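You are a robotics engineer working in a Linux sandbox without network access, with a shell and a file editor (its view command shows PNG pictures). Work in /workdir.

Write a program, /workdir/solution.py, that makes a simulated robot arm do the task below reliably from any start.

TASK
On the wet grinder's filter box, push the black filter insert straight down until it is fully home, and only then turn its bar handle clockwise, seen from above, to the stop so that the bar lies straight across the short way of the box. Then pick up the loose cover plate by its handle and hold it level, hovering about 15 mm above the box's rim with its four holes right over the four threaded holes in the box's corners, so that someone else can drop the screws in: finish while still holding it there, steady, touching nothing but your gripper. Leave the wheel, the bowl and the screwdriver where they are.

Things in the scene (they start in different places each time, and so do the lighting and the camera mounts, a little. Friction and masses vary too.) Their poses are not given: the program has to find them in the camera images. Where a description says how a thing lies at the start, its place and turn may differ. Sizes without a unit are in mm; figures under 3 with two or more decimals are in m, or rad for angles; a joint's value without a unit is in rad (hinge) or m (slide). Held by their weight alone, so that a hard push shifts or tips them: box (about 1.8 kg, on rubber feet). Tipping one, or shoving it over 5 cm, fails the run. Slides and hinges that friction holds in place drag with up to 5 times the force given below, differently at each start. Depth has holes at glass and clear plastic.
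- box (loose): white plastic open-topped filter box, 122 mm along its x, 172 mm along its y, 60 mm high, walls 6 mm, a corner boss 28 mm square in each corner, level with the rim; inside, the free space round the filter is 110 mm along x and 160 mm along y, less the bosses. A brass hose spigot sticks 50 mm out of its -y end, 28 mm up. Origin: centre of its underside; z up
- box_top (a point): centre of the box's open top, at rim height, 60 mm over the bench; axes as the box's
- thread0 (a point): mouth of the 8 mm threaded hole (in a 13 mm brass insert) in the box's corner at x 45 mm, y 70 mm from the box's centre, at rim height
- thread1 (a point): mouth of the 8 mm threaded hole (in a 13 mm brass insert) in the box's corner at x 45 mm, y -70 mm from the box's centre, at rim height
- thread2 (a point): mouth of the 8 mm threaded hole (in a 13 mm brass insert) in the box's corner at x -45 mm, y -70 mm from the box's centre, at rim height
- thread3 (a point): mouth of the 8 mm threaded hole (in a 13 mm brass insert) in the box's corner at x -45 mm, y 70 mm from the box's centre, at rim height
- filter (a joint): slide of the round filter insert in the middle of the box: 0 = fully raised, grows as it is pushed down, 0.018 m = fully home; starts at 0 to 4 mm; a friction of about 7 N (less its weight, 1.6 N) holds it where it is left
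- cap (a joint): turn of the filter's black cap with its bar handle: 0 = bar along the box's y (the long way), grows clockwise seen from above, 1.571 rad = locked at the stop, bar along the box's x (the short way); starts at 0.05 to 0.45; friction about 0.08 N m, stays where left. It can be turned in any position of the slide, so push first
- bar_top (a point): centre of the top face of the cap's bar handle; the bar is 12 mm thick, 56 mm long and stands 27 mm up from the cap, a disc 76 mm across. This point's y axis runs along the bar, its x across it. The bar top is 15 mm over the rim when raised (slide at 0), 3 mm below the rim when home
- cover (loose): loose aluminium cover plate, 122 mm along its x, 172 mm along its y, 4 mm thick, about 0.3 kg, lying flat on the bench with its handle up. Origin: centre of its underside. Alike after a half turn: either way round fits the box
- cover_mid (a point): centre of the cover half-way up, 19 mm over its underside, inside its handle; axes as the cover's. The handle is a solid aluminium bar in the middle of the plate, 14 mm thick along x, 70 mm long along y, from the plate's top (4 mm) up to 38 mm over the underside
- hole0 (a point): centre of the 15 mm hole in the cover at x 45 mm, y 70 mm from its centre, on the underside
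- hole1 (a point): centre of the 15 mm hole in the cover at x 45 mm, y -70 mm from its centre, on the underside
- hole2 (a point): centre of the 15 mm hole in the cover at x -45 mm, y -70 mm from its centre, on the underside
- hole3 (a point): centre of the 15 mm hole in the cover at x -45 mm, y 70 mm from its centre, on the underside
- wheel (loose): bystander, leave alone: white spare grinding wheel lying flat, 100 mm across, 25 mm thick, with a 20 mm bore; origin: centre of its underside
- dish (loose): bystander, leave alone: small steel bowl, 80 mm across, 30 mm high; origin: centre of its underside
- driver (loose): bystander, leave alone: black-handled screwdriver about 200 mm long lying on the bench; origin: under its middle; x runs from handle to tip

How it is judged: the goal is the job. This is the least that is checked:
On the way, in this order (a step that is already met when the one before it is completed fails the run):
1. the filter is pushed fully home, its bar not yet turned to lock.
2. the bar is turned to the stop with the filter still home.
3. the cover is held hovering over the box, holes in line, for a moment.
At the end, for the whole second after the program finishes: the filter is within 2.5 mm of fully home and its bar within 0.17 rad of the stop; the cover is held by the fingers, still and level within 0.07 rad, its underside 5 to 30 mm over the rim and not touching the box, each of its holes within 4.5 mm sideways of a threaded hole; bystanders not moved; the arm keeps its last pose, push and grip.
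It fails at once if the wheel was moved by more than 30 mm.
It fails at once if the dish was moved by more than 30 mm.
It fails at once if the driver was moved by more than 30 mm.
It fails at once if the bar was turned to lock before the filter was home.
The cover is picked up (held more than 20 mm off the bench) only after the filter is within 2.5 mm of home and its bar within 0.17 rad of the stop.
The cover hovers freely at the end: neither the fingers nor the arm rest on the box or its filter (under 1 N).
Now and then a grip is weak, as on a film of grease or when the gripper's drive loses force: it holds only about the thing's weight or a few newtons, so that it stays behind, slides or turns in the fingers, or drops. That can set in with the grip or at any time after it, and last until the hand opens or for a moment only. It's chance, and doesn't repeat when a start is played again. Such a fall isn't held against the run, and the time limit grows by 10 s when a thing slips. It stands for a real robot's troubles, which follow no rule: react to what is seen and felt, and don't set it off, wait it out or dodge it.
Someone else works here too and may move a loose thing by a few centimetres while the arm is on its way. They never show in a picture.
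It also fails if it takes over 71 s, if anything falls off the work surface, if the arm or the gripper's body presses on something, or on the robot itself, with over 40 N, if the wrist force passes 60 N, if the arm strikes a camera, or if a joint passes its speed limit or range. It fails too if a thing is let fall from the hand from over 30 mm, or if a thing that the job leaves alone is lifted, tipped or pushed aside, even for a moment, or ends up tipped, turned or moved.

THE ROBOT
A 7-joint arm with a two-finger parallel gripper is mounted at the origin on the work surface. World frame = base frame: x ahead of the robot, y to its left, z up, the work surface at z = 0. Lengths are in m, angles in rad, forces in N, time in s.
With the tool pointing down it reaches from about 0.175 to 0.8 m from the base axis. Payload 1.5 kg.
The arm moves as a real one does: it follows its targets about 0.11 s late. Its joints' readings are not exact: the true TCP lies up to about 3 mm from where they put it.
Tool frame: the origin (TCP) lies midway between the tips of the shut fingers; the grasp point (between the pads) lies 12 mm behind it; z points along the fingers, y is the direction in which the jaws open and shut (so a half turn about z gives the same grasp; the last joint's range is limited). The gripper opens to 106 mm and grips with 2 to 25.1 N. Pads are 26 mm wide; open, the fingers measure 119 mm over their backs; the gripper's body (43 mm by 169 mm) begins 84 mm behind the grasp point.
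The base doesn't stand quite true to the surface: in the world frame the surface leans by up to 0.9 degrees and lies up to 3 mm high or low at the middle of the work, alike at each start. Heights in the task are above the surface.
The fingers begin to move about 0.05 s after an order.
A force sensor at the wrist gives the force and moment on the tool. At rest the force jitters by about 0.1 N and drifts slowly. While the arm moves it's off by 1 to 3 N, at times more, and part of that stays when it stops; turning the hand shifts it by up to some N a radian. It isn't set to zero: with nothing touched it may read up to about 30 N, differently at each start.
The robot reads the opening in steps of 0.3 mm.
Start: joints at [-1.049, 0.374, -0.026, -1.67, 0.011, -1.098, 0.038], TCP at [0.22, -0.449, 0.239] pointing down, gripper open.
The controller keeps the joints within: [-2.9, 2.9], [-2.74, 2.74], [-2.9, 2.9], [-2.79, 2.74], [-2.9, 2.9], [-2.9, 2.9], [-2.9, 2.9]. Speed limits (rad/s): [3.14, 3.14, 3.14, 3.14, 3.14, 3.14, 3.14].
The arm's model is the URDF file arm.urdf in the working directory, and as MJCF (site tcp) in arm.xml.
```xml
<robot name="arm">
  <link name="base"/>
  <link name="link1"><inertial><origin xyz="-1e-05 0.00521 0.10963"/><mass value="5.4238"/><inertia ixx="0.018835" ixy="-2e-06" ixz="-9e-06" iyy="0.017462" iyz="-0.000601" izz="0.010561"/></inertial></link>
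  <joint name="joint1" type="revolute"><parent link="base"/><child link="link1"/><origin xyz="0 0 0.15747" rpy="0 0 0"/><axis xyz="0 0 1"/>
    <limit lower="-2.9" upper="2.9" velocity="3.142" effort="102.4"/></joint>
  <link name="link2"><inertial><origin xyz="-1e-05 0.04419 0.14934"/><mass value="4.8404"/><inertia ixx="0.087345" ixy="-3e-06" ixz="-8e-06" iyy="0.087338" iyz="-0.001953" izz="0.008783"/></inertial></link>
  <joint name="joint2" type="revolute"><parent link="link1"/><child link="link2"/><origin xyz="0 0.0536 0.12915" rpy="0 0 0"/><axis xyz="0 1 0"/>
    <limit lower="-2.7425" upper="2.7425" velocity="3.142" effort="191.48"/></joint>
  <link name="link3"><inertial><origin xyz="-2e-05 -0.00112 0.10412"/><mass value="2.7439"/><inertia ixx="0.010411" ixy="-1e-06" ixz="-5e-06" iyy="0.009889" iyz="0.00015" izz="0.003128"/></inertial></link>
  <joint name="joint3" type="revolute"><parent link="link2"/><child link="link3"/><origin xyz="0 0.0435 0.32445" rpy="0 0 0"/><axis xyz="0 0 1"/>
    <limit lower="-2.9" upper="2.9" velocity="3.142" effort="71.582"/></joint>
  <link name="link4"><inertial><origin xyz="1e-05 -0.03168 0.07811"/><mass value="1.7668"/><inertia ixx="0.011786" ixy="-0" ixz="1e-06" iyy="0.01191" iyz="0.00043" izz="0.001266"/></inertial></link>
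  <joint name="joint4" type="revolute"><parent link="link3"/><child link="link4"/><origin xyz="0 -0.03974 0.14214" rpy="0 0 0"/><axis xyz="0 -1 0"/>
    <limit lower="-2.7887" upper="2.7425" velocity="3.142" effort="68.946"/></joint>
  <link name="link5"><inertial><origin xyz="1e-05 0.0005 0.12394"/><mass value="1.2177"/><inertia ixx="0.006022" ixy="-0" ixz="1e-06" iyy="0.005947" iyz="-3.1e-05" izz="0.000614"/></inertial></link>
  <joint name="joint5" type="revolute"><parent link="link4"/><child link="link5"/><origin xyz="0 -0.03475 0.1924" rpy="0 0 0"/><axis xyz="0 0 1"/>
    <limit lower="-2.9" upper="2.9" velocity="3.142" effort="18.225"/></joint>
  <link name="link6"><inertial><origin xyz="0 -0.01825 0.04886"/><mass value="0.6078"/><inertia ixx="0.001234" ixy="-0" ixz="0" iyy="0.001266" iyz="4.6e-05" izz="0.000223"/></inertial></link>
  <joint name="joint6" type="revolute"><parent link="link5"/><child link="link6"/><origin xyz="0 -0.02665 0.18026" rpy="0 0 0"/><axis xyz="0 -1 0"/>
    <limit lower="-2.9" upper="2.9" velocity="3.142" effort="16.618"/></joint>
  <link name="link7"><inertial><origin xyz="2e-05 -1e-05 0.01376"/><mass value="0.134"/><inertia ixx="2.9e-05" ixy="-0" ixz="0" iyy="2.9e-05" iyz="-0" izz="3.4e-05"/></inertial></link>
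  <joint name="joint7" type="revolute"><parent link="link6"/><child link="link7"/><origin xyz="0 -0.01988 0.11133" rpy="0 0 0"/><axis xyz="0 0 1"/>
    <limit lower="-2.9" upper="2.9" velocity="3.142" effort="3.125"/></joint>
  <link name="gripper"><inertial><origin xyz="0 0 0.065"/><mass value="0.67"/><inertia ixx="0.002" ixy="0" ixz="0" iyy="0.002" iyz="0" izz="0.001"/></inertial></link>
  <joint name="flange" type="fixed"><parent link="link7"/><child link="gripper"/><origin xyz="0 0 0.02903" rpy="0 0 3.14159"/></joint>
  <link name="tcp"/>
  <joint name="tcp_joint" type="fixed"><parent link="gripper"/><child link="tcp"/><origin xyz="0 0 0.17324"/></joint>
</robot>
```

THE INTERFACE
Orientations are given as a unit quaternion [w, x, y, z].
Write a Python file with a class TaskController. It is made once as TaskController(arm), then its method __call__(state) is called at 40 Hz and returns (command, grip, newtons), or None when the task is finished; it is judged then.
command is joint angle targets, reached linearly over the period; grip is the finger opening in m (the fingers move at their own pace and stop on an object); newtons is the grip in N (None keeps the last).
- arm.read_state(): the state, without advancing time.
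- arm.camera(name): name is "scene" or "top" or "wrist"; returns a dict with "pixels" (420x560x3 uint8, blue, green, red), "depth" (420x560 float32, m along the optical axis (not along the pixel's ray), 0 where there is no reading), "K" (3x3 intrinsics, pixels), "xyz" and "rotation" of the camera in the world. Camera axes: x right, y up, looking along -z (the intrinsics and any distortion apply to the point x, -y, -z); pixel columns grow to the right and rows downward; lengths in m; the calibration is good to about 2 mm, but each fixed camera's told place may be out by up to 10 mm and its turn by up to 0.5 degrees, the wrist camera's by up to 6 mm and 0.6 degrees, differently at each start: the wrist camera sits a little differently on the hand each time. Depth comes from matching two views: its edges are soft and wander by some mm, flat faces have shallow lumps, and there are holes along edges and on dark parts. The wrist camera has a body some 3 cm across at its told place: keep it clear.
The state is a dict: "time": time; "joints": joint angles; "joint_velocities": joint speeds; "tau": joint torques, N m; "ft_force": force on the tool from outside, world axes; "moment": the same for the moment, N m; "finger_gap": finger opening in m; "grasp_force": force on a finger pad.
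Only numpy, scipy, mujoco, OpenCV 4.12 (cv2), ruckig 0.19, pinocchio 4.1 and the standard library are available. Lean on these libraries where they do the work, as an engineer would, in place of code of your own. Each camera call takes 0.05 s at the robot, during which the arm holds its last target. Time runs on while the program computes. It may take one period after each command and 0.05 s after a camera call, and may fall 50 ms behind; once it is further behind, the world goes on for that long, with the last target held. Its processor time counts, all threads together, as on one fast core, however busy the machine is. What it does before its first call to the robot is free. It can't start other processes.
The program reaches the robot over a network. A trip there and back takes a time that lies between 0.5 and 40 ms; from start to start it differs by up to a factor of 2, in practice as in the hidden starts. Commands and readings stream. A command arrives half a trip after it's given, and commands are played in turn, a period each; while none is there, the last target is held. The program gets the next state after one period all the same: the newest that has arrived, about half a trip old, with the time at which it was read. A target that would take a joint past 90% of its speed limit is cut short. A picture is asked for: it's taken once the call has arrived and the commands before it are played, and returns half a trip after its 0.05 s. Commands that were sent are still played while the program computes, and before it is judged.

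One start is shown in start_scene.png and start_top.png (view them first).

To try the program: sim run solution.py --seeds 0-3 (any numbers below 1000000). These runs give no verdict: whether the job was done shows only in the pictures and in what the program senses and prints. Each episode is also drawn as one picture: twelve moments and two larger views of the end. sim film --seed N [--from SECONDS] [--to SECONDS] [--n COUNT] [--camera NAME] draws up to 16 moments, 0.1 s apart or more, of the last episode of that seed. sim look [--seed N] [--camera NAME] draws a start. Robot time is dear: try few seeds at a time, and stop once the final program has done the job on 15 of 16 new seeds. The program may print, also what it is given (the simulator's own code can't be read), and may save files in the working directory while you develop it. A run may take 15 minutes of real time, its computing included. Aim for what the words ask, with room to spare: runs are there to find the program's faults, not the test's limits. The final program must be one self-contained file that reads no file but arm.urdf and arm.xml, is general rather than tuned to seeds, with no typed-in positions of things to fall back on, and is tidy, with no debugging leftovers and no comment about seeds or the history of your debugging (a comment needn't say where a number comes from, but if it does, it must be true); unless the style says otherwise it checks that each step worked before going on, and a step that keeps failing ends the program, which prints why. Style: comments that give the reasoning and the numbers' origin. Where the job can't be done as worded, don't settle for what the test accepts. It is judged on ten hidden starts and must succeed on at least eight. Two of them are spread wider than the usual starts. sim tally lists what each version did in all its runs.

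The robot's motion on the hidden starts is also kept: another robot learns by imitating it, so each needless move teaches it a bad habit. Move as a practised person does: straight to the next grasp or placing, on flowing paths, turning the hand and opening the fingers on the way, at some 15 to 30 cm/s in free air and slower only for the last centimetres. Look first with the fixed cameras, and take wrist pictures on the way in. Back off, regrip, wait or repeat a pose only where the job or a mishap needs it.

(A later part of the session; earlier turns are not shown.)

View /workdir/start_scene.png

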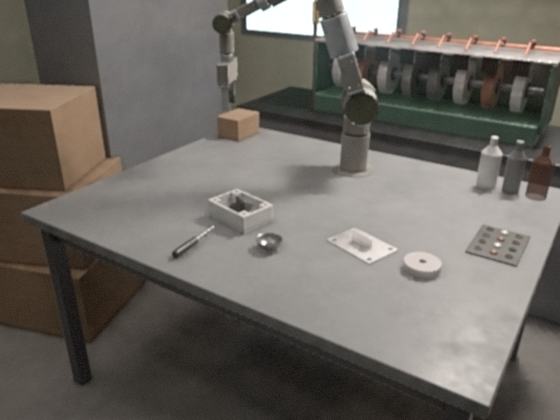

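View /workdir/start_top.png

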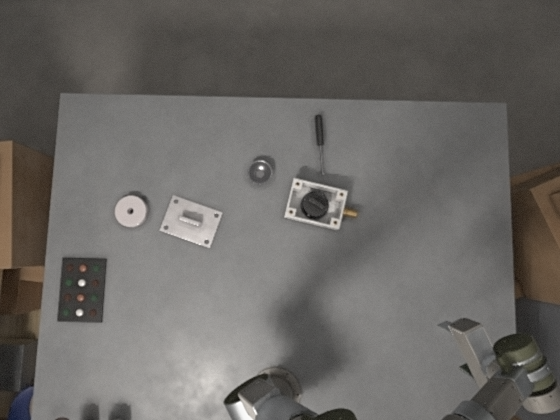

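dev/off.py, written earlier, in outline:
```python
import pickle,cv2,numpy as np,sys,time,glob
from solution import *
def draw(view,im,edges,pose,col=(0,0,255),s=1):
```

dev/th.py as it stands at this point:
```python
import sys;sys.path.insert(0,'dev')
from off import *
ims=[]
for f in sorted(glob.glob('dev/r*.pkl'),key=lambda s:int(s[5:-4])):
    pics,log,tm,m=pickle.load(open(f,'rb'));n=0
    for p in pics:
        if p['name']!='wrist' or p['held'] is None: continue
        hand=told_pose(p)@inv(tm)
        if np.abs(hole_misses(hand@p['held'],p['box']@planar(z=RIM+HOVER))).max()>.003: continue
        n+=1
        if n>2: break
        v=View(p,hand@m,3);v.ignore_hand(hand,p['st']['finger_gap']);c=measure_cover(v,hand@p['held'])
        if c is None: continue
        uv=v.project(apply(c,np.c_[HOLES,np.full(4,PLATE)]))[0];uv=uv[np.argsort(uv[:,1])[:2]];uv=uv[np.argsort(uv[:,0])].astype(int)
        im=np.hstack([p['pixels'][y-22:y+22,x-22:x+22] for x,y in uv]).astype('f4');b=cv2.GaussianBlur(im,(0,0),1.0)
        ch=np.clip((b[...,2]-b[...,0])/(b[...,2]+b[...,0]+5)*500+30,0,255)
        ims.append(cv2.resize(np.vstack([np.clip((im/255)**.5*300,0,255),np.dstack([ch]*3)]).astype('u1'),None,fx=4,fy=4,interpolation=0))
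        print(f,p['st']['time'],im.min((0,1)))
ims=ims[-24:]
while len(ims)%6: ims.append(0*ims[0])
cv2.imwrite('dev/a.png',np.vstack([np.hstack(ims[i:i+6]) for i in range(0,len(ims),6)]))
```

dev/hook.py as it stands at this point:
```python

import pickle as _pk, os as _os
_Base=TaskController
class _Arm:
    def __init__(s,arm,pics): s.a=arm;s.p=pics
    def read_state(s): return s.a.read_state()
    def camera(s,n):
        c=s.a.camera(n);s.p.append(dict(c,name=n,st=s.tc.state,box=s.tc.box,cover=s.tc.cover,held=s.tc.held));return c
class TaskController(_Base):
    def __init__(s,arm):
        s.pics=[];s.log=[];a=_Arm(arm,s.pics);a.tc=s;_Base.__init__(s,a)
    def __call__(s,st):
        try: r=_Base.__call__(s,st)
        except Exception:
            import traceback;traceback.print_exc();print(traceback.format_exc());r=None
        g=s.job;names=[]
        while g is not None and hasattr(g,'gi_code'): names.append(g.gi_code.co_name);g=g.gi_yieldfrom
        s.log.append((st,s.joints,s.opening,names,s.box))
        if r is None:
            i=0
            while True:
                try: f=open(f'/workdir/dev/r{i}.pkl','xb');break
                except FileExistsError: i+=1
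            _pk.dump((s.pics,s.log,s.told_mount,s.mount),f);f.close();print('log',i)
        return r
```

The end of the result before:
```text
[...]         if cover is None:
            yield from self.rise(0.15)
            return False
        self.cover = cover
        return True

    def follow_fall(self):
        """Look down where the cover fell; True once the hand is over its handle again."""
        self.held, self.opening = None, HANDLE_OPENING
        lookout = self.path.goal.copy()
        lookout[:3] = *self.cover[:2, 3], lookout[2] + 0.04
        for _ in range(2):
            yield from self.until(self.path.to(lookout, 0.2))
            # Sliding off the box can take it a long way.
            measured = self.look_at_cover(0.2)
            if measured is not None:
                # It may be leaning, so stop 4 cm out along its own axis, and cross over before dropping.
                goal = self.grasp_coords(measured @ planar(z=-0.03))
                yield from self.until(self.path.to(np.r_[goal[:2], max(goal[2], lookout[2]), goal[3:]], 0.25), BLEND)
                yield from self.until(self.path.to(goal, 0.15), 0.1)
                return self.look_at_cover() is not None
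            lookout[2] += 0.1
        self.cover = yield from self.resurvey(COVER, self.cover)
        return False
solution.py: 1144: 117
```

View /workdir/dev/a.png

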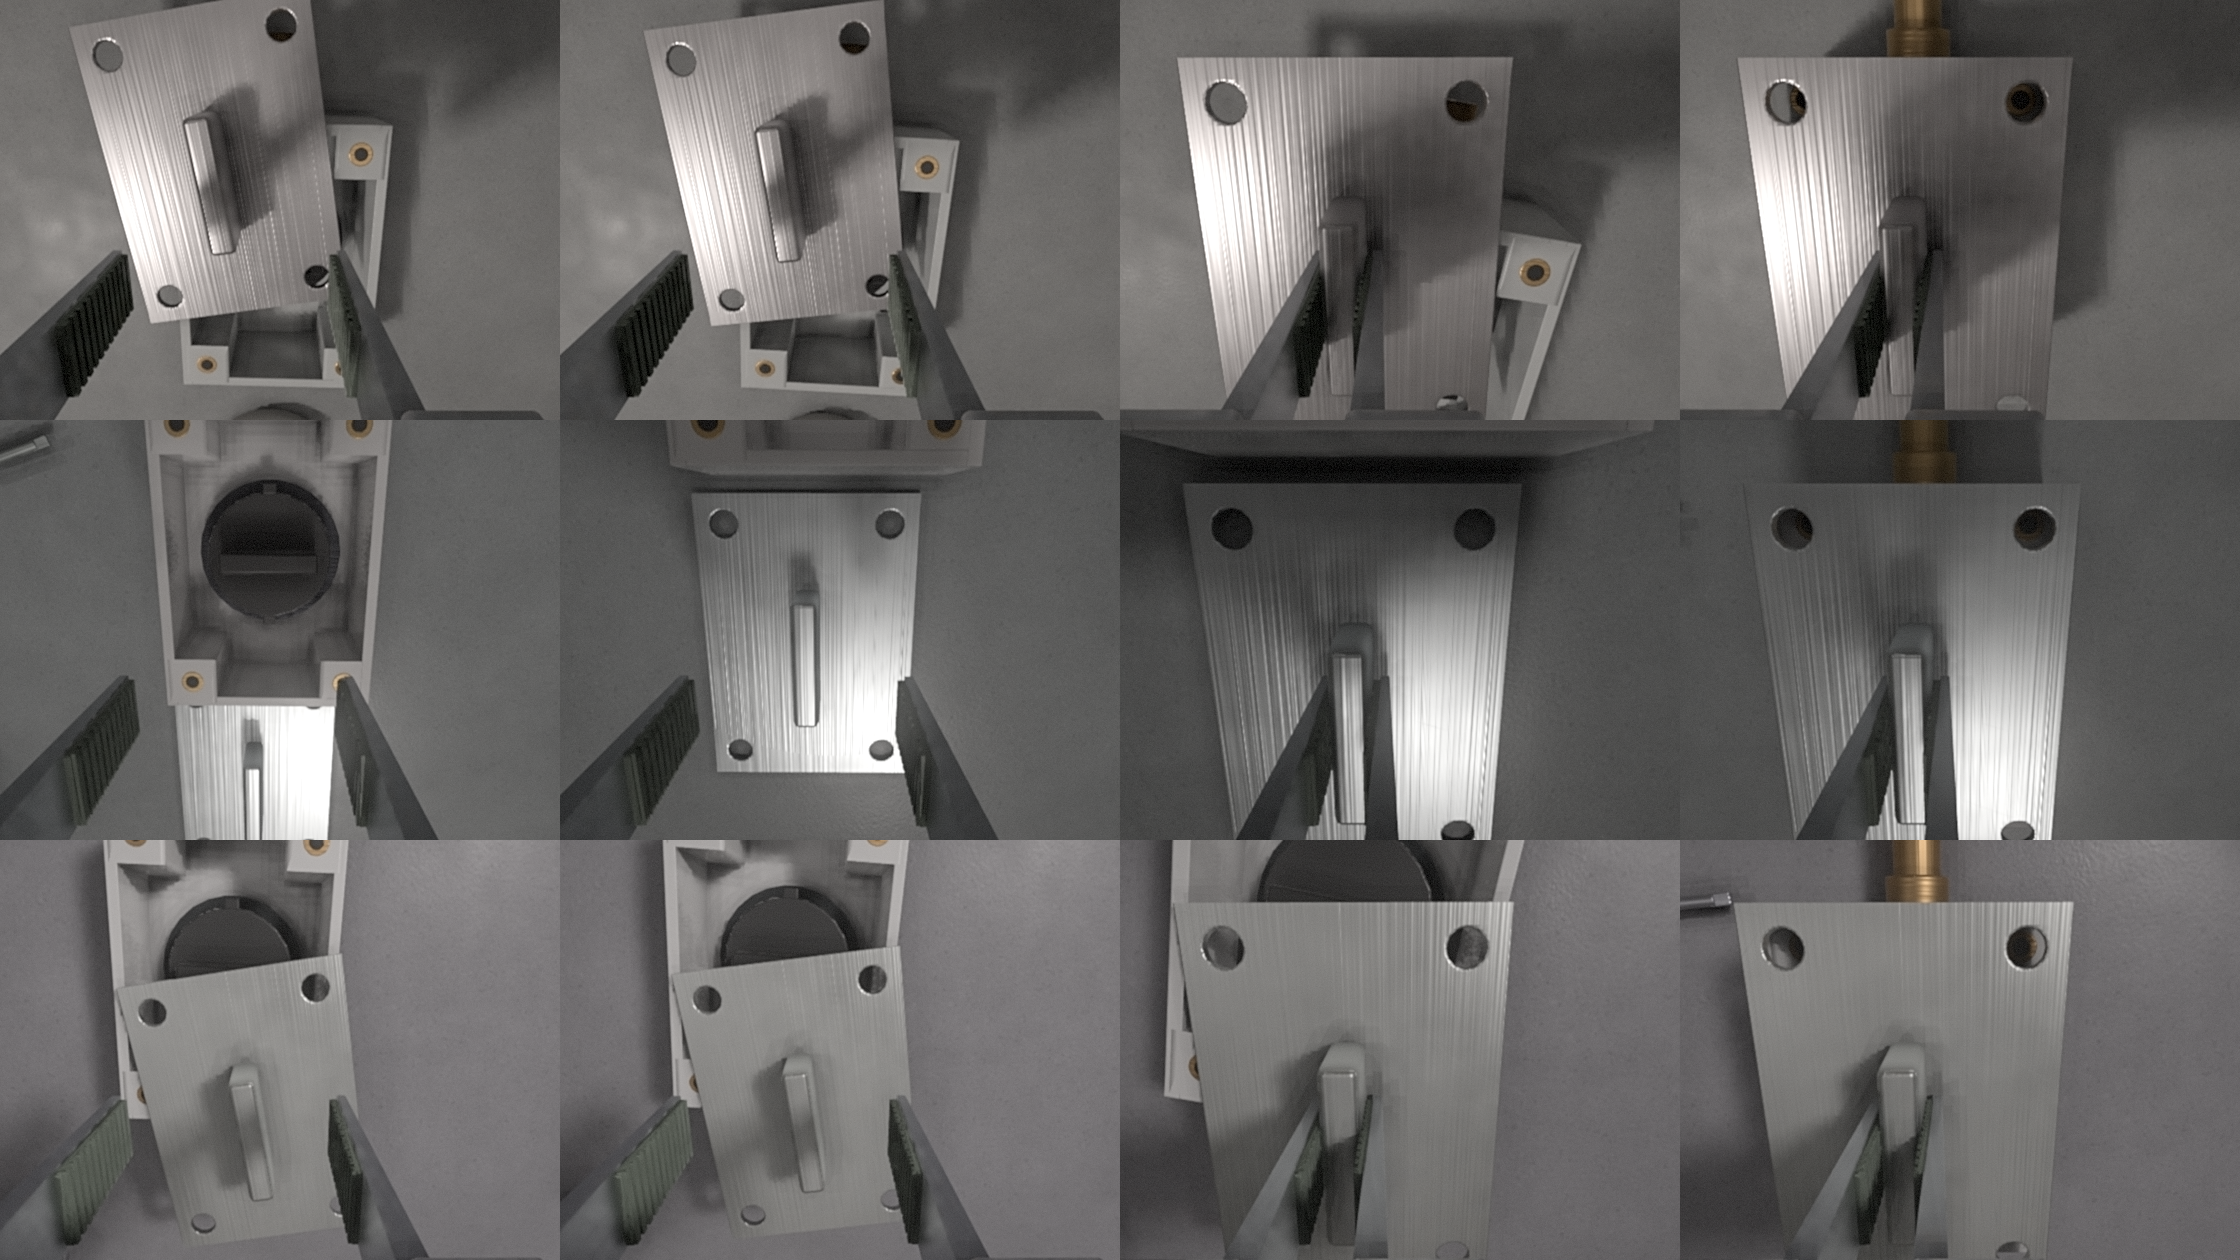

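```bash
cd /workdir; cat > dev/mg.py <<'E'
import sys;sys.path.insert(0,'dev')
from off import *
o=View.refine;L=[]
def ref(v,e,p,s,face=None):
    r=o(v,e,p,s,face);L.append((r[2].mean(),r[2].sum()/max(r[1].sum(),1)));return r
View.refine=ref;seen=set()
for f in sorted(glob.glob('dev/r*.pkl'),key=lambda s:int(s[5:-4]))[14:]+[f'dev/r{i}.pkl' for i in (0,1,2,3,4,7,8,11,12)]:
    pics,log,tm,m=pickle.load(open(f,'rb'));k=tuple(pics[1]['xyz'].round(4))
    if k in seen: continue
    seen.add(k);L.clear();calibrate_mount(pics[0],kin.forward(pics[0]['st']['joints']),.10586);a=L[0][0]
    v=View(pics[1],told_pose(pics[1]),1);L.clear();b=survey(v,BOX);B=np.array(L)[:,0];L.clear();c=survey(v,COVER);C=np.array(L)[:,0];L.clear()
    for p in pics[2:]:
        if p['name']=='wrist' and p['held'] is not None:
            hand=told_pose(p)@inv(tm);v=View(p,hand@m,3);v.ignore_hand(hand,.014);measure_cover(v,hand@p['held'])
    print(f,f'fingers {a:.2f} box',B,'cover',C,'held',np.array(L)[:4,1],show(b)[[0,1,3]],show(c)[[0,1,3]])
E
OMP_NUM_THREADS=1 python3 dev/mg.py; python3 dev/th.py > /dev/null; wc -l solution.py; sed -n '1,/^class TaskController/p' solution.py
```

View /workdir/dev/a.png

```text
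dev/r14.pkl fingers 1.00 box [0.84 0.3  0.31 0.38] cover [0.95 0.   0.02 0.12] held [0.97 0.9 ] [516.47 206.55 -18.24] [ 472.11 -259.07   48.48]
dev/r15.pkl fingers 0.99 box [0.93 0.26 0.31 0.13] cover [1.   0.06 0.08 0.02] held [0.68 0.83 0.82] [474.62 -91.34 -12.39] [608.84 227.91  -9.24]
dev/r16.pkl fingers 0.96 box [0.83 0.36 0.28 0.42] cover [0.97 0.1  0.04 0.06] held [0.81 0.87] [ 470.71 -257.02   14.01] [583.97 169.85 -54.35]
dev/r17.pkl fingers 0.95 box [0.74 0.21 0.24 0.24] cover [0.79 0.07 0.08 0.06] held [0.77 0.94] [623.69 133.73  -7.  ] [ 454.33 -255.04  -53.06]
dev/r18.pkl fingers 1.00 box [0.9  0.36 0.33 0.31] cover [0.94 0.08 0.04 0.06] held [0.75 0.89 0.89] [558.45  94.89 -24.23] [ 494.45 -218.64   84.16]
dev/r19.pkl fingers 0.95 box [0.79 0.29 0.31 0.27] cover [0.99 0.06 0.16 0.11] held [0.91 0.87] [ 567.51 -267.99  -17.01] [530.99 311.38 -46.95]
dev/r20.pkl fingers 0.94 box [0.86 0.38 0.35] cover [0.96 0.05 0.   0.04] held [0.77 0.79 0.86] [ 451.24 -251.24   19.02] [461.36 262.05 -74.01]
dev/r21.pkl fingers 0.85 box [0.88 0.36 0.28 0.43] cover [1.   0.01 0.05 0.1 ] held [0.63 0.73 0.81 0.83] [471.13 283.41 -23.36] [ 590.41 -238.74   23.17]
dev/r23.pkl fingers 1.00 box [0.93 0.29 0.28 0.26] cover [0.03 0.92 0.   0.04] held [0.8  0.82] [ 519.14 -144.71  -21.62] [534.45 216.47 -36.38]
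dev/r25.pkl fingers 0.96 box [0.7  0.39 0.41 0.24] cover [0.98 0.08 0.02 0.06] held [0.98 0.9 ] [ 541.79 -149.5   -22.36] [504.89 335.07 -34.87]
dev/r31.pkl fingers 1.00 box [0.82 0.29 0.36 0.26] cover [0.97 0.01 0.08 0.05] held [0.89 0.88 0.9 ] [473.64 254.76 -21.42] [529.28 -78.63  24.69]
dev/r33.pkl fingers 0.95 box [0.79 0.44] cover [0.99 0.   0.01 0.21] held [0.92 0.81 0.91] [ 533.78 -175.54    1.45] [443.9  272.41  67.53]
dev/r0.pkl fingers 1.00 box [0.94 0.34 0.29 0.35] cover [0.96 0.04 0.   0.07] held [0.87 0.96] [513.85 121.55 -22.26] [ 515.08 -191.85  -32.3 ]
dev/r1.pkl fingers 0.99 box [0.86 0.37 0.42 0.38] cover [0.97 0.07 0.05 0.05] held [0.71 0.82] [ 537.13 -142.74    4.33] [499.54 153.26  79.52]
dev/r2.pkl fingers 0.98 box [0.78 0.4  0.43 0.27] cover [0.95 0.04 0.11 0.16] held [0.74 0.93] [ 500.24 -161.56  -13.84] [516.43 309.67  72.38]
dev/r3.pkl fingers 1.00 box [0.88 0.46 0.25 0.41] cover [0.99 0.01 0.   0.06] held [0.89 0.84] [471.92 151.04  -6.37] [ 566.91 -273.7   -64.64]
dev/r4.pkl fingers 0.92 box [0.92 0.29 0.26 0.38] cover [1.   0.04 0.04 0.  ] held [0.82 0.76] [489.94 239.39  14.58] [ 522.05 -223.19   32.1 ]
dev/r12.pkl fingers 0.92 box [0.84] cover [0.97 0.08 0.07 0.01] held [0.69 0.8  0.79] [ 563.31 -206.32   -7.88] [488.4  237.34  -5.66]
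1149 solution.py
"""Push the grinder's filter home, lock it, and hold the cover over the box.

The top camera says roughly where the box and the cover are. The wrist camera,
calibrated against the fingers it sees, measures them on the way in. The push
and the turn end by feel. The cover is measured in the hand, and lined up on
the brass inserts that show through its own holes.

Units are m, rad, N and s. A pose is a 4x4 matrix, in the world unless said
otherwise. Sizes of things are those of the task description.
"""
import cv2
import mujoco
import numpy as np
import ruckig
from scipy.spatial.transform import Rotation

PERIOD = 1 / 40

# Box and cover share their outline and their hole pattern.
HALF = np.array([0.061, 0.086])
HOLES = np.array([[0.045, 0.070], [0.045, -0.070], [-0.045, -0.070], [-0.045, 0.070]])
RIM = 0.060
WALL = 0.006
BOSS = 0.028
INSERT_RADIUS = 0.0065
THREAD_RADIUS = 0.004
BAR_HEIGHT = 0.027
BAR_THICKNESS = 0.012
BAR_TOP_HOME = RIM - 0.003
BAR_TOP_RAISED = RIM + 0.015
CAP_HOME = BAR_TOP_HOME - BAR_HEIGHT
CAP_START = 0.25                # middle of the 0.05 to 0.45 rad at which the cap starts
LOCK = np.pi / 2
PLATE = 0.004
HOLE_RADIUS = 0.0075
HANDLE_THICKNESS = 0.014
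HANDLE_HALF = np.array([HANDLE_THICKNESS / 2, 0.035])
HANDLE_TOP = 0.038
HOVER = 0.015

GRIP = 25.0                     # all the gripper has: neither bar nor handle can be crushed
BAR_OPENING = 0.034             # 11 mm of room each side, with the tips still over the cap
HANDLE_OPENING = 0.080          # still clears a handle that is nudged 3 cm at the last moment
GRASP_HEIGHT = PLATE + 0.006    # fingertips 6 mm over the plate leave 28 mm of handle in the pads
CARRY = 0.030                   # over the rim: more than those 28 mm, so a sliding cover clears it
CLEAR = 0.105                   # fingertips' travelling height, 30 mm over the raised bar
# Left to its own weight the box twisted on its feet at about 0.45 N m in a trial, hardly
# more than the cap's drag. Pressing on it with this force nearly doubles its hold.
PRESS = 16.0
FAST = 0.3                      # m/s in free air
NEAR = 0.1                      # m/s for the last centimetres
GENTLE = 0.03                   # m/s where a touch is possible: the lag then adds about 25 N
BLEND = 0.29                    # s a stroke takes to slow from NEAR; the next speeds up meanwhile
BUMP = 12.0                     # well above the force sensor's 1 to 3 N of error in motion
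SLIP = 0.002                    # a firmly held cover measured alike to 1.1 mm in trials
NUDGE = 0.09                    # search range: the top camera's 2 cm of error, and a shove on top
TRIES = 6

WRIST_RANGE = 2.5               # joint 7 ends at 2.9; the rest is kept for corrections
DOWN = np.diag([1.0, -1.0, -1.0])


class StepFailed(Exception):
    """This try at a step went wrong, and another may work."""


class GaveUp(Exception):
    """The job cannot be finished."""


# ---------------------------------------------------------------- geometry

def pose_of(position=(0, 0, 0), rotation=np.eye(3)):
    pose = np.eye(4)
    pose[:3, :3], pose[:3, 3] = rotation, position
    return pose


def turn(vector):
    return cv2.Rodrigues(np.asarray(vector, float))[0]


def planar(x=0.0, y=0.0, z=0.0, yaw=0.0):
    return pose_of((x, y, z), turn((0, 0, yaw)))


def apply(pose, points):
    return points @ pose[:3, :3].T + pose[:3, 3]


def inv(pose):
    return pose_of(-pose[:3, 3] @ pose[:3, :3], pose[:3, :3].T)


def unit(vectors):
    return vectors / np.linalg.norm(vectors, axis=-1, keepdims=True)


def yaw_of(pose):
    return np.arctan2(pose[1, 0], pose[0, 0])


def wrap(angle, period=2 * np.pi):
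    return (angle + period / 2) % period - period / 2


def lean_to(up):
    """The rotation vector that tips the z axis over to `up`."""
    axis = np.array([-up[1], up[0], 0.0])
    sine = np.linalg.norm(axis)
    return axis * np.arctan2(sine, up[2]) / max(sine, 1e-12)


def hole_misses(a, b):
    """How far each hole of a part at pose a lies from its place at pose b, in b's axes."""
    holes = np.c_[HOLES, np.zeros(4)]
    return apply(inv(b) @ a, holes) - holes


def hand_pose(coords):
    """Hand coordinates are x, y, z, yaw and two leans; the yaw counts whole turns."""
    return pose_of(coords[:3], turn((*coords[4:], 0)) @ turn((0, 0, coords[3])) @ DOWN)


def hand_coords(pose, near_yaw):
    lean = lean_to(-pose[:3, 2])
    yaw = yaw_of(turn(lean).T @ pose[:3, :3])
    return np.r_[pose[:3, 3], near_yaw + wrap(yaw - near_yaw), lean[:2]]


def hand_on(part, height, yaw=0.0):
    """The hand pointing down a part's axis, its jaws along the part's x turned by `yaw`."""
    return part @ planar(z=height, yaw=yaw + np.pi / 2) @ pose_of(rotation=DOWN)


# ---------------------------------------------------------------- models of what is seen

def line(start, end, count):
    """Edge samples, as rows of point and tangent."""
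    start, end = np.array(start, float), np.array(end, float)
    points = start + np.outer((np.arange(count) + 0.5) / count, end - start)
    return np.c_[points, np.tile(unit(end - start), (count, 1))]


def outline(z):
    corners = [(*(HALF * sign), z) for sign in ((1, 1), (-1, 1), (-1, -1), (1, -1))]
    return np.vstack([line(corners[i - 1], corners[i], 20) for i in range(4)])


def rings(radius, z):
    angle = np.arange(20) * np.pi / 10
    cos, sin, zero = np.cos(angle), np.sin(angle), np.zeros(20)
    return np.vstack([np.c_[x + radius * cos, y + radius * sin, zero + z, -sin, cos, zero]
                      for x, y in HOLES])


def grid(*axes):
    return np.stack(np.meshgrid(*axes, indexing="ij"), -1).reshape(-1, len(axes))


def span(reach, step):
    count = round(reach / step)
    return np.arange(-count, count + 1) * step


def finger_edges(gap):
    """The fingers' silhouette in the tool frame; its sizes were fitted to wrist pictures."""
    edges = []
    for side in (-1, 1):
        def at(x, beyond_pad, z):
            return x / 1000, side * (gap / 2 + beyond_pad / 1000), z / 1000
        edges += [line(at(13, 6.3, -2), at(13, 7.9, -42), 14),          # finger's back
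                  line(at(13, 3.5, 0), at(13, 5.2, 0), 4),              # finger's tip
                  line(at(10, 0, -1.8), at(-10, 0, -1.8), 10),          # pad's end
                  line(at(-11.8, 0.3, -3), at(-11.8, 0.3, -45), 14)]    # pad's far side
    return np.vstack(edges)


def outside(half, xy):
    """How far points lie outside a centred rectangle; negative within it."""
    return (np.abs(xy) - half).max(-1)


class Part:
    """A part's looks: a relief to search for, and edges and a flat face to fit."""
    CELL = 0.004
    YAWS = np.arange(36) * np.pi / 36       # both parts look alike after a half turn

    def __init__(self, high, low, heights, edges, face):
        self.heights, self.edges, self.face = heights, edges, face
        cells = span(0.12, self.CELL)
        self.templates = []
        for yaw in self.YAWS:
            xy = grid(cells, cells) @ turn((0, 0, yaw))[:2, :2]
            template = (high(xy) / high(xy).sum() - low(xy) / low(xy).sum()) / 2
            self.templates.append(template.reshape(len(cells), -1).astype(np.float32))


def make_box():
    def in_boss(xy, margin):
        return outside(BOSS / 2 - margin, np.abs(xy) - (HALF - BOSS / 2)) < 0

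    def high(xy):
        return (np.abs(outside(HALF, xy) + WALL / 2) < WALL / 2) | in_boss(xy, 0)

    def low(xy):
        return np.abs(outside(HALF, xy) - 0.014) < 0.008

    xy = grid(span(HALF[0], 0.004), span(HALF[1], 0.004))
    face = xy[in_boss(xy, 0.005)]           # depth is soft within some mm of an edge
    return Part(high, low, (0.033, 0.09), np.vstack([outline(RIM), rings(INSERT_RADIUS, RIM)]),
                np.c_[face, np.full(len(face), RIM)])


def make_cover():
    def high(xy):
        return outside(HANDLE_HALF, xy) < 0

    def low(xy):
        return np.abs(outside(HANDLE_HALF, xy) - 0.018) < 0.012

    xy = grid(span(HALF[0] - 0.01, 0.01), span(HALF[1] - 0.005, 0.01))
    off_holes = np.linalg.norm(np.abs(xy) - HOLES[0], axis=1) > HOLE_RADIUS + 0.005
    face = xy[off_holes & (outside(HANDLE_HALF, xy) > 0.012)]
    return Part(high, low, (0.016, 0.046), np.vstack([outline(PLATE), rings(HOLE_RADIUS, PLATE)]),
                np.c_[face, np.full(len(face), PLATE)])


BOX, COVER = make_box(), make_cover()


# ---------------------------------------------------------------- vision

def fit_plane(points, tolerance, max_lean):
    """A frame on the best-filled plane that leans less than `max_lean` (RANSAC), or None."""
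    if len(points) < 100:
        return None
    rng = np.random.default_rng(0)
    points = points[rng.integers(len(points), size=1200)]
    a, b, c = points[rng.integers(len(points), size=(3, 150))]
    normals = unit(np.cross(b - a, c - a) + 1e-12)
    near = np.abs(points @ normals.T - (a * normals).sum(1)) < tolerance
    near &= np.abs(normals[:, 2]) > np.cos(max_lean)
    inliers = near[:, near.sum(0).argmax()]
    if inliers.sum() < 100:
        return None
    for _ in range(2):
        centre = points[inliers].mean(0)
        up = np.linalg.svd(points[inliers] - centre, full_matrices=False)[2][2]
        inliers = np.abs((points - centre) @ up) < tolerance
    return pose_of(centre, turn(lean_to(up * np.sign(up[2]))))


def told_pose(shot):
    """The camera's told pose, with z along the view and y down the picture."""
    rotation = Rotation.from_quat(np.roll(shot["rotation"], -1)).as_matrix()
    return pose_of(shot["xyz"], rotation @ DOWN)


class View:
    """One colour and depth picture, taken from `pose`."""
    EDGE = 5.0          # least colour step that counts; the pictures' noise is a few levels

    def __init__(self, shot, pose, stride):
        self.pose, self.K, self.depth = pose, shot["K"], shot["depth"]
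        self.image = cv2.GaussianBlur(shot["pixels"].astype(np.float32), (5, 5), 0.8)
        # The nearest depth round each pixel tells what is hidden behind something else.
        self.front = cv2.erode(np.where(self.depth > 0, self.depth, np.float32(9)), np.ones((5, 5)))
        rows, columns = np.nonzero(self.depth[::stride, ::stride])
        self.points = self.lift(np.c_[columns, rows] * stride)

    def lift(self, pixels):
        depth = self.depth[pixels[:, 1], pixels[:, 0]][:, None]
        rays = (pixels - self.K[:2, 2]) / np.diag(self.K)[:2]
        return apply(self.pose, np.c_[rays * depth, depth])

    def project(self, points):
        local = apply(inv(self.pose), points)
        pixels = local[..., :2] / local[..., 2:] * np.diag(self.K)[:2] + self.K[:2, 2]
        return pixels.astype(np.float32), local[..., 2]

    def ignore_hand(self, hand, gap):
        """Drop the fingers and the gripper's body from the points."""
        x, y, z = apply(inv(hand), self.points).T
        fingers = (z < 0.005) & (np.abs(x) < 0.02) & (np.abs(np.abs(y) - gap / 2 - 0.005) < 0.009)
        self.points = self.points[~fingers & (z > -0.06)]

    def across(self, edges, pose):
        """Edge points, the directions across them as seen, and a pixel's size at each."""
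        points = apply(pose, edges[:, :3])
        normals = unit(np.cross(edges[:, 3:] @ pose[:3, :3].T, self.pose[:3, 3] - points))
        return points, normals, self.project(points)[1] / self.K[0, 0]

    def contrast(self, points, shifts, step):
        """The colour change over +-step at each point + shift, and whether that is in sight."""
        pixels, depth = self.project(points + shifts)
        step = self.project(points + step)[0] - self.project(points)[0]
        seen = cv2.remap(self.front, pixels, None, cv2.INTER_NEAREST) > depth - 0.008
        ahead, behind = (cv2.remap(self.image, pixels + side * step, None, cv2.INTER_LINEAR,
                                   borderMode=cv2.BORDER_REPLICATE) for side in (1, -1))
        change = ahead - behind
        return np.sqrt(np.einsum("...k,...k", change, change) / 3) * seen, seen

    def search(self, part, plane, centre, reach, count=1):
        """Poses on `plane`, within `reach` of `centre`, that best match a part's relief."""
        cell, margin = part.CELL, len(part.templates[0]) // 2
        half = np.round(np.broadcast_to(reach, 2) / cell).astype(int) + margin
        shape = 2 * half + 1
        plane = plane @ planar(*apply(inv(plane), centre)[:2])
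        local = apply(inv(plane), self.points)
< truncated lines 330-348 >
...se, shifts, yaws=(0.0,)):
        """Of the given shifts and turns of `pose`, the one whose edges meet most contrast."""
        best, best_score = pose, -1.0
        for yaw in yaws:
            turned = pose @ planar(yaw=yaw)
            points, normals, pixel = self.across(edges, turned)
            strength = self.contrast(points, (shifts @ turned[:3, :3].T)[:, None],
                                     1.5 * pixel[:, None] * normals)[0]
            # The root keeps a few glaring edges from outvoting many plain ones.
            scores = np.sqrt(strength).sum(1)
            if scores.max() > best_score:
                best, best_score = turned @ pose_of(shifts[scores.argmax()]), scores.max()
        return best

    def refine(self, edges, pose, slack, face=None):
        """Fit a pose to the nearest colour edges, and to the depth of a flat face.

        `slack` is how far the pose may be out, along and about its own axes.
        Returns the pose, and for each edge sample whether it is in sight and
        whether an edge was found on it.
        """
        moved = np.zeros(6)
        for reach in (5, 4, 3, 2, 2):       # pixels
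            points, normals, pixel = self.across(edges, pose)
            offsets, step = span(reach, 0.25), pixel[:, None] * normals
            strength, seen = self.contrast(points, offsets[:, None, None] * step, 0.75 * step)
            peak, each = strength.argmax(0), np.arange(len(edges))
            # A real peak has visible, weaker neighbours on both sides.
            padded = np.pad(seen, ((1, 1), (0, 0)))
            found = (strength.max(0) > self.EDGE) & padded[peak, each] & padded[peak + 2, each]
            at, along = edges[found, :3], normals[found] @ pose[:3, :3]
            miss, noise = (offsets[peak] * pixel)[found], 0.35 * reach * pixel[found]
            if face is not None:
                flat = self.on_face(face, pose)
                at = np.r_[at, flat]
                along = np.r_[along, np.tile([0, 0, 1.0], (len(flat), 1))]
                miss = np.r_[miss, flat[:, 2] - face[0, 2]]
                noise = np.r_[noise, np.full(len(flat), 0.0007)]    # scatter seen on the bare bench
            rows, change = np.c_[along, np.cross(at, along)], np.zeros(6)
            for _ in range(3):              # least squares, reweighted against outliers
                weight = 1 / np.hypot(noise, miss - rows @ change)
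                change = np.linalg.lstsq(np.r_[rows * weight[:, None], np.diag(1 / slack)],
                                         np.r_[miss * weight, -moved / slack], rcond=None)[0]
            pose, moved = pose @ pose_of(change[:3], turn(change[3:])), moved + change
        return pose, seen[len(offsets) // 2], found & (np.abs(offsets[peak]) <= 1.25)

    def on_face(self, face, pose):
        """The depth readings that belong to a flat face, in the part's frame."""
        pixels = np.round(self.project(apply(pose, face))[0]).astype(int)
        pixels = pixels[((pixels >= 0) & (pixels < self.depth.shape[::-1])).all(1)]
        local = apply(inv(pose), self.lift(pixels))
        return local[np.abs(local[:, 2] - face[0, 2]) < 0.005]

    def bench(self, tolerance):
        x, y, z = self.points.T
        return fit_plane(self.points[(np.abs(z) < 0.04) & (x > 0.1) & (np.hypot(x, y) < 0.85)],
                         tolerance, 0.05)


FREE = np.array([0.005, 0.005, 0.005, 0.05, 0.05, 0.05])
ON_PLANE = np.array([0.005, 0.005, 1e-5, 1e-5, 1e-5, 0.05])


def calibrate_mount(shot, hand, gap):
    """The wrist camera's true pose on the hand, from where the fingers appear."""
    view = View(shot, told_pose(shot), 8)
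    view.front[:] = 9                       # nothing hides the fingers
    edges, reach = finger_edges(gap), span(0.009, 0.0015)
    # The mount is out by up to 6 mm and 0.6 degrees.
    seen_at = view.snap(edges, hand, grid(reach, reach, reach))
    seen_at, _, found = view.refine(edges, seen_at, np.array([0.004] * 3 + [0.004] * 3))
    return inv(seen_at) @ view.pose if found.mean() > 0.5 else None


def survey(view, part):
    """A part's rough pose on the bench, anywhere within reach, from the top camera."""
    bench = view.bench(0.006)               # twice this camera's depth scatter
    best, best_share = None, 0.3
    # The screwdriver's handle resembles the cover's in relief, but has no plate round it.
    for pose in view.search(part, bench, np.array([0.48, 0.0, 0.0]), (0.32, 0.55), 4):
        pose = view.snap(part.edges, pose, grid(span(0.009, 0.003), span(0.009, 0.003), [0.0]),
                         span(0.16, 0.04))
        pose, _, found = view.refine(part.edges, pose, ON_PLANE)
        if found.mean() > best_share:
            best, best_share = pose, found.mean()
    return best


def measure(view, part, pose, reach):
    """A part's exact pose in a wrist view, from a guess good to `reach` in x, y and yaw.

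    None if the part is not there: a true fit finds most of the edges in
    sight, and a false one next to none.
    """
    shifts = grid(span(reach[0], 0.0013), span(reach[1], 0.0013), [0.0])
    pose = view.snap(part.edges[::2], pose, shifts, span(reach[2], 0.018))
    pose, seen, found = view.refine(part.edges, pose, FREE, part.face)
    fits = found.sum() > max(30, 0.35 * seen.sum()) and len(view.on_face(part.face, pose)) > 10
    return pose if fits else None


def measure_box(view, guess):
    return measure(view, BOX, guess, (0.005, 0.005, 0.07))


def measure_cover(view, guess):
    """The plate's plane comes first, as the cover may have slid or swung in the fingers."""
    local = apply(inv(guess), view.points)
    near = (outside(HALF, local[:, :2]) < -0.005) & (np.abs(local[:, 2]) < 0.03)
    plate = fit_plane(local[near], 0.0015, 0.35)
    if plate is None:
        return None
    pose = guess @ plate @ planar(*inv(plate)[:2, 3], z=-PLATE)
    return measure(view, COVER, pose, (0.004, 0.011, 0.07))


def facing(pose, guess):
    """Of a part's two poses a half turn apart, the one nearer the guess."""
    return pose if pose[:3, 0] @ guess[:3, 0] >= 0 else pose @ planar(yaw=np.pi)


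def locate(view, part, fit, guess, plane, reach):
    """A part's exact pose, if it lies on the plane within `reach` of the guess."""
    for pose in [] if plane is None else view.search(part, plane, guess[:3, 3], reach, 3):
        pose = fit(view, facing(pose, guess))
        if pose is not None:
            return pose
    return None


def locate_box(view, guess):
    return locate(view, BOX, measure_box, guess, view.bench(0.0015), NUDGE)


def locate_cover(view, guess, reach):
    bench = view.bench(0.0015)
    pose = locate(view, COVER, measure_cover, guess, bench, reach)
    if pose is not None:
        return pose
    # After a fall it may lie on the box or lean on it: then it is the largest raised plane.
    points = view.points[np.linalg.norm(view.points[:, :2] - guess[:2, 3], axis=1) < reach + 0.06]
    if bench is not None:
        points = points[apply(inv(bench), points)[:, 2] > 0.003]
    plate = fit_plane(points, 0.0015, 0.9)
    if plate is None:
        return None
    return locate(view, COVER, measure_cover, guess, plate @ planar(z=-PLATE), reach)


def insert_match(view, box, cover, hole, step, reach):
    """How well the brass seen through a cover hole matches an insert shifted by each x, y."""
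    def ring(xy):
        """1 on the brass, 0 off it, with edges as soft as the picture's."""
        off_middle = np.abs(np.linalg.norm(xy, axis=1) - (INSERT_RADIUS + THREAD_RADIUS) / 2)
        return np.clip(0.5 + ((INSERT_RADIUS - THREAD_RADIUS) / 2 - off_middle) / 0.0015, 0, 1)

    def square(values):
        return values.astype(np.float32).reshape(round(len(values) ** 0.5), -1)

    patch, wide = span(0.016, step), span(0.016 + reach, step)
    points = apply(box, np.c_[hole + grid(patch, patch), np.full(len(patch) ** 2, RIM)])
    # A spot on the rim is in sight if its ray passes both mouths of a cover hole.
    local, eye = apply(inv(cover), points), apply(inv(cover), view.pose[:3, 3])
    clear = np.ones(len(points), bool)
    for z in (0, PLATE):
        mouth = local + (eye - local) * ((z - local[:, 2]) / (eye[2] - local[:, 2]))[:, None]
        clear &= np.linalg.norm(np.abs(mouth[:, :2]) - HOLES[0], axis=1) < HOLE_RADIUS - 0.0005
    if clear.sum() < 100:
        return np.zeros((len(wide) - len(patch) + 1,) * 2)
    # Red over blue shows the brass even in the cover's shadow, where brightness does not.
    pixels = view.project(points)[0].reshape(len(patch), -1, 2)
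    blue, _, red = cv2.remap(view.image, pixels, None, cv2.INTER_LINEAR).reshape(-1, 3).T
    brass = (red - blue) / (red + blue + 5)
    brass = (brass - brass[clear].mean()) * clear
    model = square(ring(grid(wide, wide)))
    overlap, total, squares = (cv2.matchTemplate(a, square(b), cv2.TM_CCORR)[::-1, ::-1]
                               for a, b in ((model, brass), (model, clear), (model ** 2, clear)))
    # Normalised correlation; the added 10 damps shifts that leave only a sliver of ring in sight.
    return overlap / np.sqrt((squares - total ** 2 / clear.sum() + 10) * (brass @ brass + 1e-9))


def locate_covered_box(view, guess, cover):
    """The box under a hovering cover, from the inserts at the end that the camera looks down on."""
    step, reach = 0.0004, 0.008
    end = np.array([0, HOLES[0, 1] * np.sign(apply(inv(guess), view.pose[:3, 3])[1])])
    side = np.array([HOLES[0, 0], 0])
    left, right = (insert_match(view, guess, cover, end + sign * side, step, reach) for sign in (-1, 1))
    # The two inserts shift alike in x, and differently in y only if the box has been turned.
    shifts = span(reach, step)
    skew = shifts[None, :] - shifts[:, None]
    scores = left[:, :, None] + right[:, None, :] - 0.01 * (skew / 0.001) ** 2
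    i, j, k = np.unravel_index(scores.argmax(), scores.shape)
    # Bare bench scored up to 0.5 in trials, the insert under the camera 0.75 or more.
    # Of the other insert only a sliver may show.
    if max(left[i, j], right[i, k]) < 0.65 or min(left[i, j], right[i, k]) < 0.35:
        return None
    middle = end + (shifts[i], (shifts[j] + shifts[k]) / 2)
    return guess @ planar(*middle, yaw=skew[j, k] / (2 * side[0])) @ planar(*-end)


def measure_bar(view, box):
    """The cap's turn and the height of the bar's top in the box, or None if not seen."""
    local = apply(inv(box), view.points)
    local = local[(np.hypot(local[:, 0], local[:, 1]) < 0.030) & (local[:, 2] > BAR_TOP_HOME - 0.005)
                  & (local[:, 2] < BAR_TOP_RAISED + 0.005)]
    if len(local) < 60:
        return None
    top = local[np.abs(local[:, 2] - np.median(local[:, 2])) < 0.003]
    # Stray readings along the fingers' edges would tilt a line fit, so keep to the fullest strip.
    turns = LOCK / 2 + span(np.pi / 2, 0.02)
    within = np.abs(top[:, :2] @ [np.cos(turns), -np.sin(turns)]) < BAR_THICKNESS / 2 + 0.002
    top = top[within[:, within.sum(0).argmax()]]
    if len(top) < 60:
        return None
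    x, y = np.linalg.svd(top[:, :2] - top[:, :2].mean(0), full_matrices=False)[2][0]
    # Clockwise from the box's y; the half turn is cut midway round the unused side.
    return wrap(np.arctan2(x, y) - LOCK / 2, np.pi) + LOCK / 2, np.median(top[:, 2])


# ---------------------------------------------------------------- motion

class Kinematics:
    """The arm with joint 3 left where it starts, which keeps the elbow up."""
    USED = [0, 1, 3, 4, 5, 6]

    def __init__(self):
        self.model = mujoco.MjModel.from_xml_path("arm.xml")
        self.data = mujoco.MjData(self.model)
        self.site = self.model.site("tcp").id

    def forward(self, joints):
        self.data.qpos[:] = joints
        mujoco.mj_kinematics(self.model, self.data)
        return pose_of(self.data.site_xpos[self.site], self.data.site_xmat[self.site].reshape(3, 3))

    def inverse(self, pose, joints):
        joints, jacobian = joints.copy(), np.zeros((6, 7))
        for _ in range(3):
            now = self.forward(joints)
            mujoco.mj_comPos(self.model, self.data)
            mujoco.mj_jacSite(self.model, self.data, jacobian[:3], jacobian[3:], self.site)
            error = np.r_[pose[:3, 3] - now[:3, 3],
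                          Rotation.from_matrix(pose[:3, :3] @ now[:3, :3].T).as_rotvec()]
            used = jacobian[:, self.USED]
            joints[self.USED] += used.T @ np.linalg.solve(used @ used.T + 1e-4 * np.eye(6), error)
        return np.clip(joints, self.model.jnt_range[:, 0] + 0.02, self.model.jnt_range[:, 1] - 0.02)


class Stroke:
    """A straight, jerk-limited displacement of the hand coordinates, from rest to rest."""
    LEVER = 0.2         # a radian counts as this many metres, so 0.3 m/s is 1.5 rad/s

    def __init__(self, change, speed):
        self.change, self.time = change, 0.0
        self.length = max(np.linalg.norm(change[:3]), self.LEVER * np.linalg.norm(change[3:]), 1e-6)
        request = ruckig.InputParameter(1)
        request.target_position = [self.length]
        request.max_velocity, request.max_acceleration, request.max_jerk = [speed], [0.8], [5.0]
        self.profile = ruckig.Trajectory(1)
        ruckig.Ruckig(1).calculate(request, self.profile)

    @property
    def time_left(self):
        return self.profile.duration - self.time

    def remainder(self):
        done = self.profile.at_time(min(self.time, self.profile.duration))[0][0]
        return self.change * (1 - done / self.length)


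class Path:
    """Strokes that overlap in time and add up, which rounds corners and blends in corrections."""

    def __init__(self, coords):
        self.goal, self.strokes, self.pace = coords, [], 1.0

    def to(self, goal, speed):
        self.strokes.append(Stroke(goal - self.goal, speed))
        self.goal = goal.copy()
        return self.strokes[-1]

    def by(self, shift, speed):
        return self.to(self.goal + np.r_[shift, 0, 0, 0], speed)

    def now(self):
        return self.goal - sum(stroke.remainder() for stroke in self.strokes)

    def advance(self):
        for stroke in self.strokes:
            stroke.time += self.pace * PERIOD
        self.strokes = [stroke for stroke in self.strokes if stroke.time_left > 0]
        return self.now()

    def cut(self):
        self.goal, self.strokes, self.pace = self.now(), [], 1.0


def wrist_angle(position, yaw):
    """Joint 7, near enough, with the hand pointing down at this place and yaw."""
    return np.arctan2(position[1], position[0]) - yaw


def reachable_yaws(pose, limit=WRIST_RANGE):
    """The yaws, half turns apart, that give this grasp with joint 7 within the limit."""
    yaws = yaw_of(pose) + np.pi * np.arange(-2, 3)
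    return yaws[np.abs(wrist_angle(pose[:3, 3], yaws)) < limit]


def nearest(yaws, yaw):
    return min(yaws, key=lambda candidate: abs(candidate - yaw))


# ---------------------------------------------------------------- the job

class TaskController:
```

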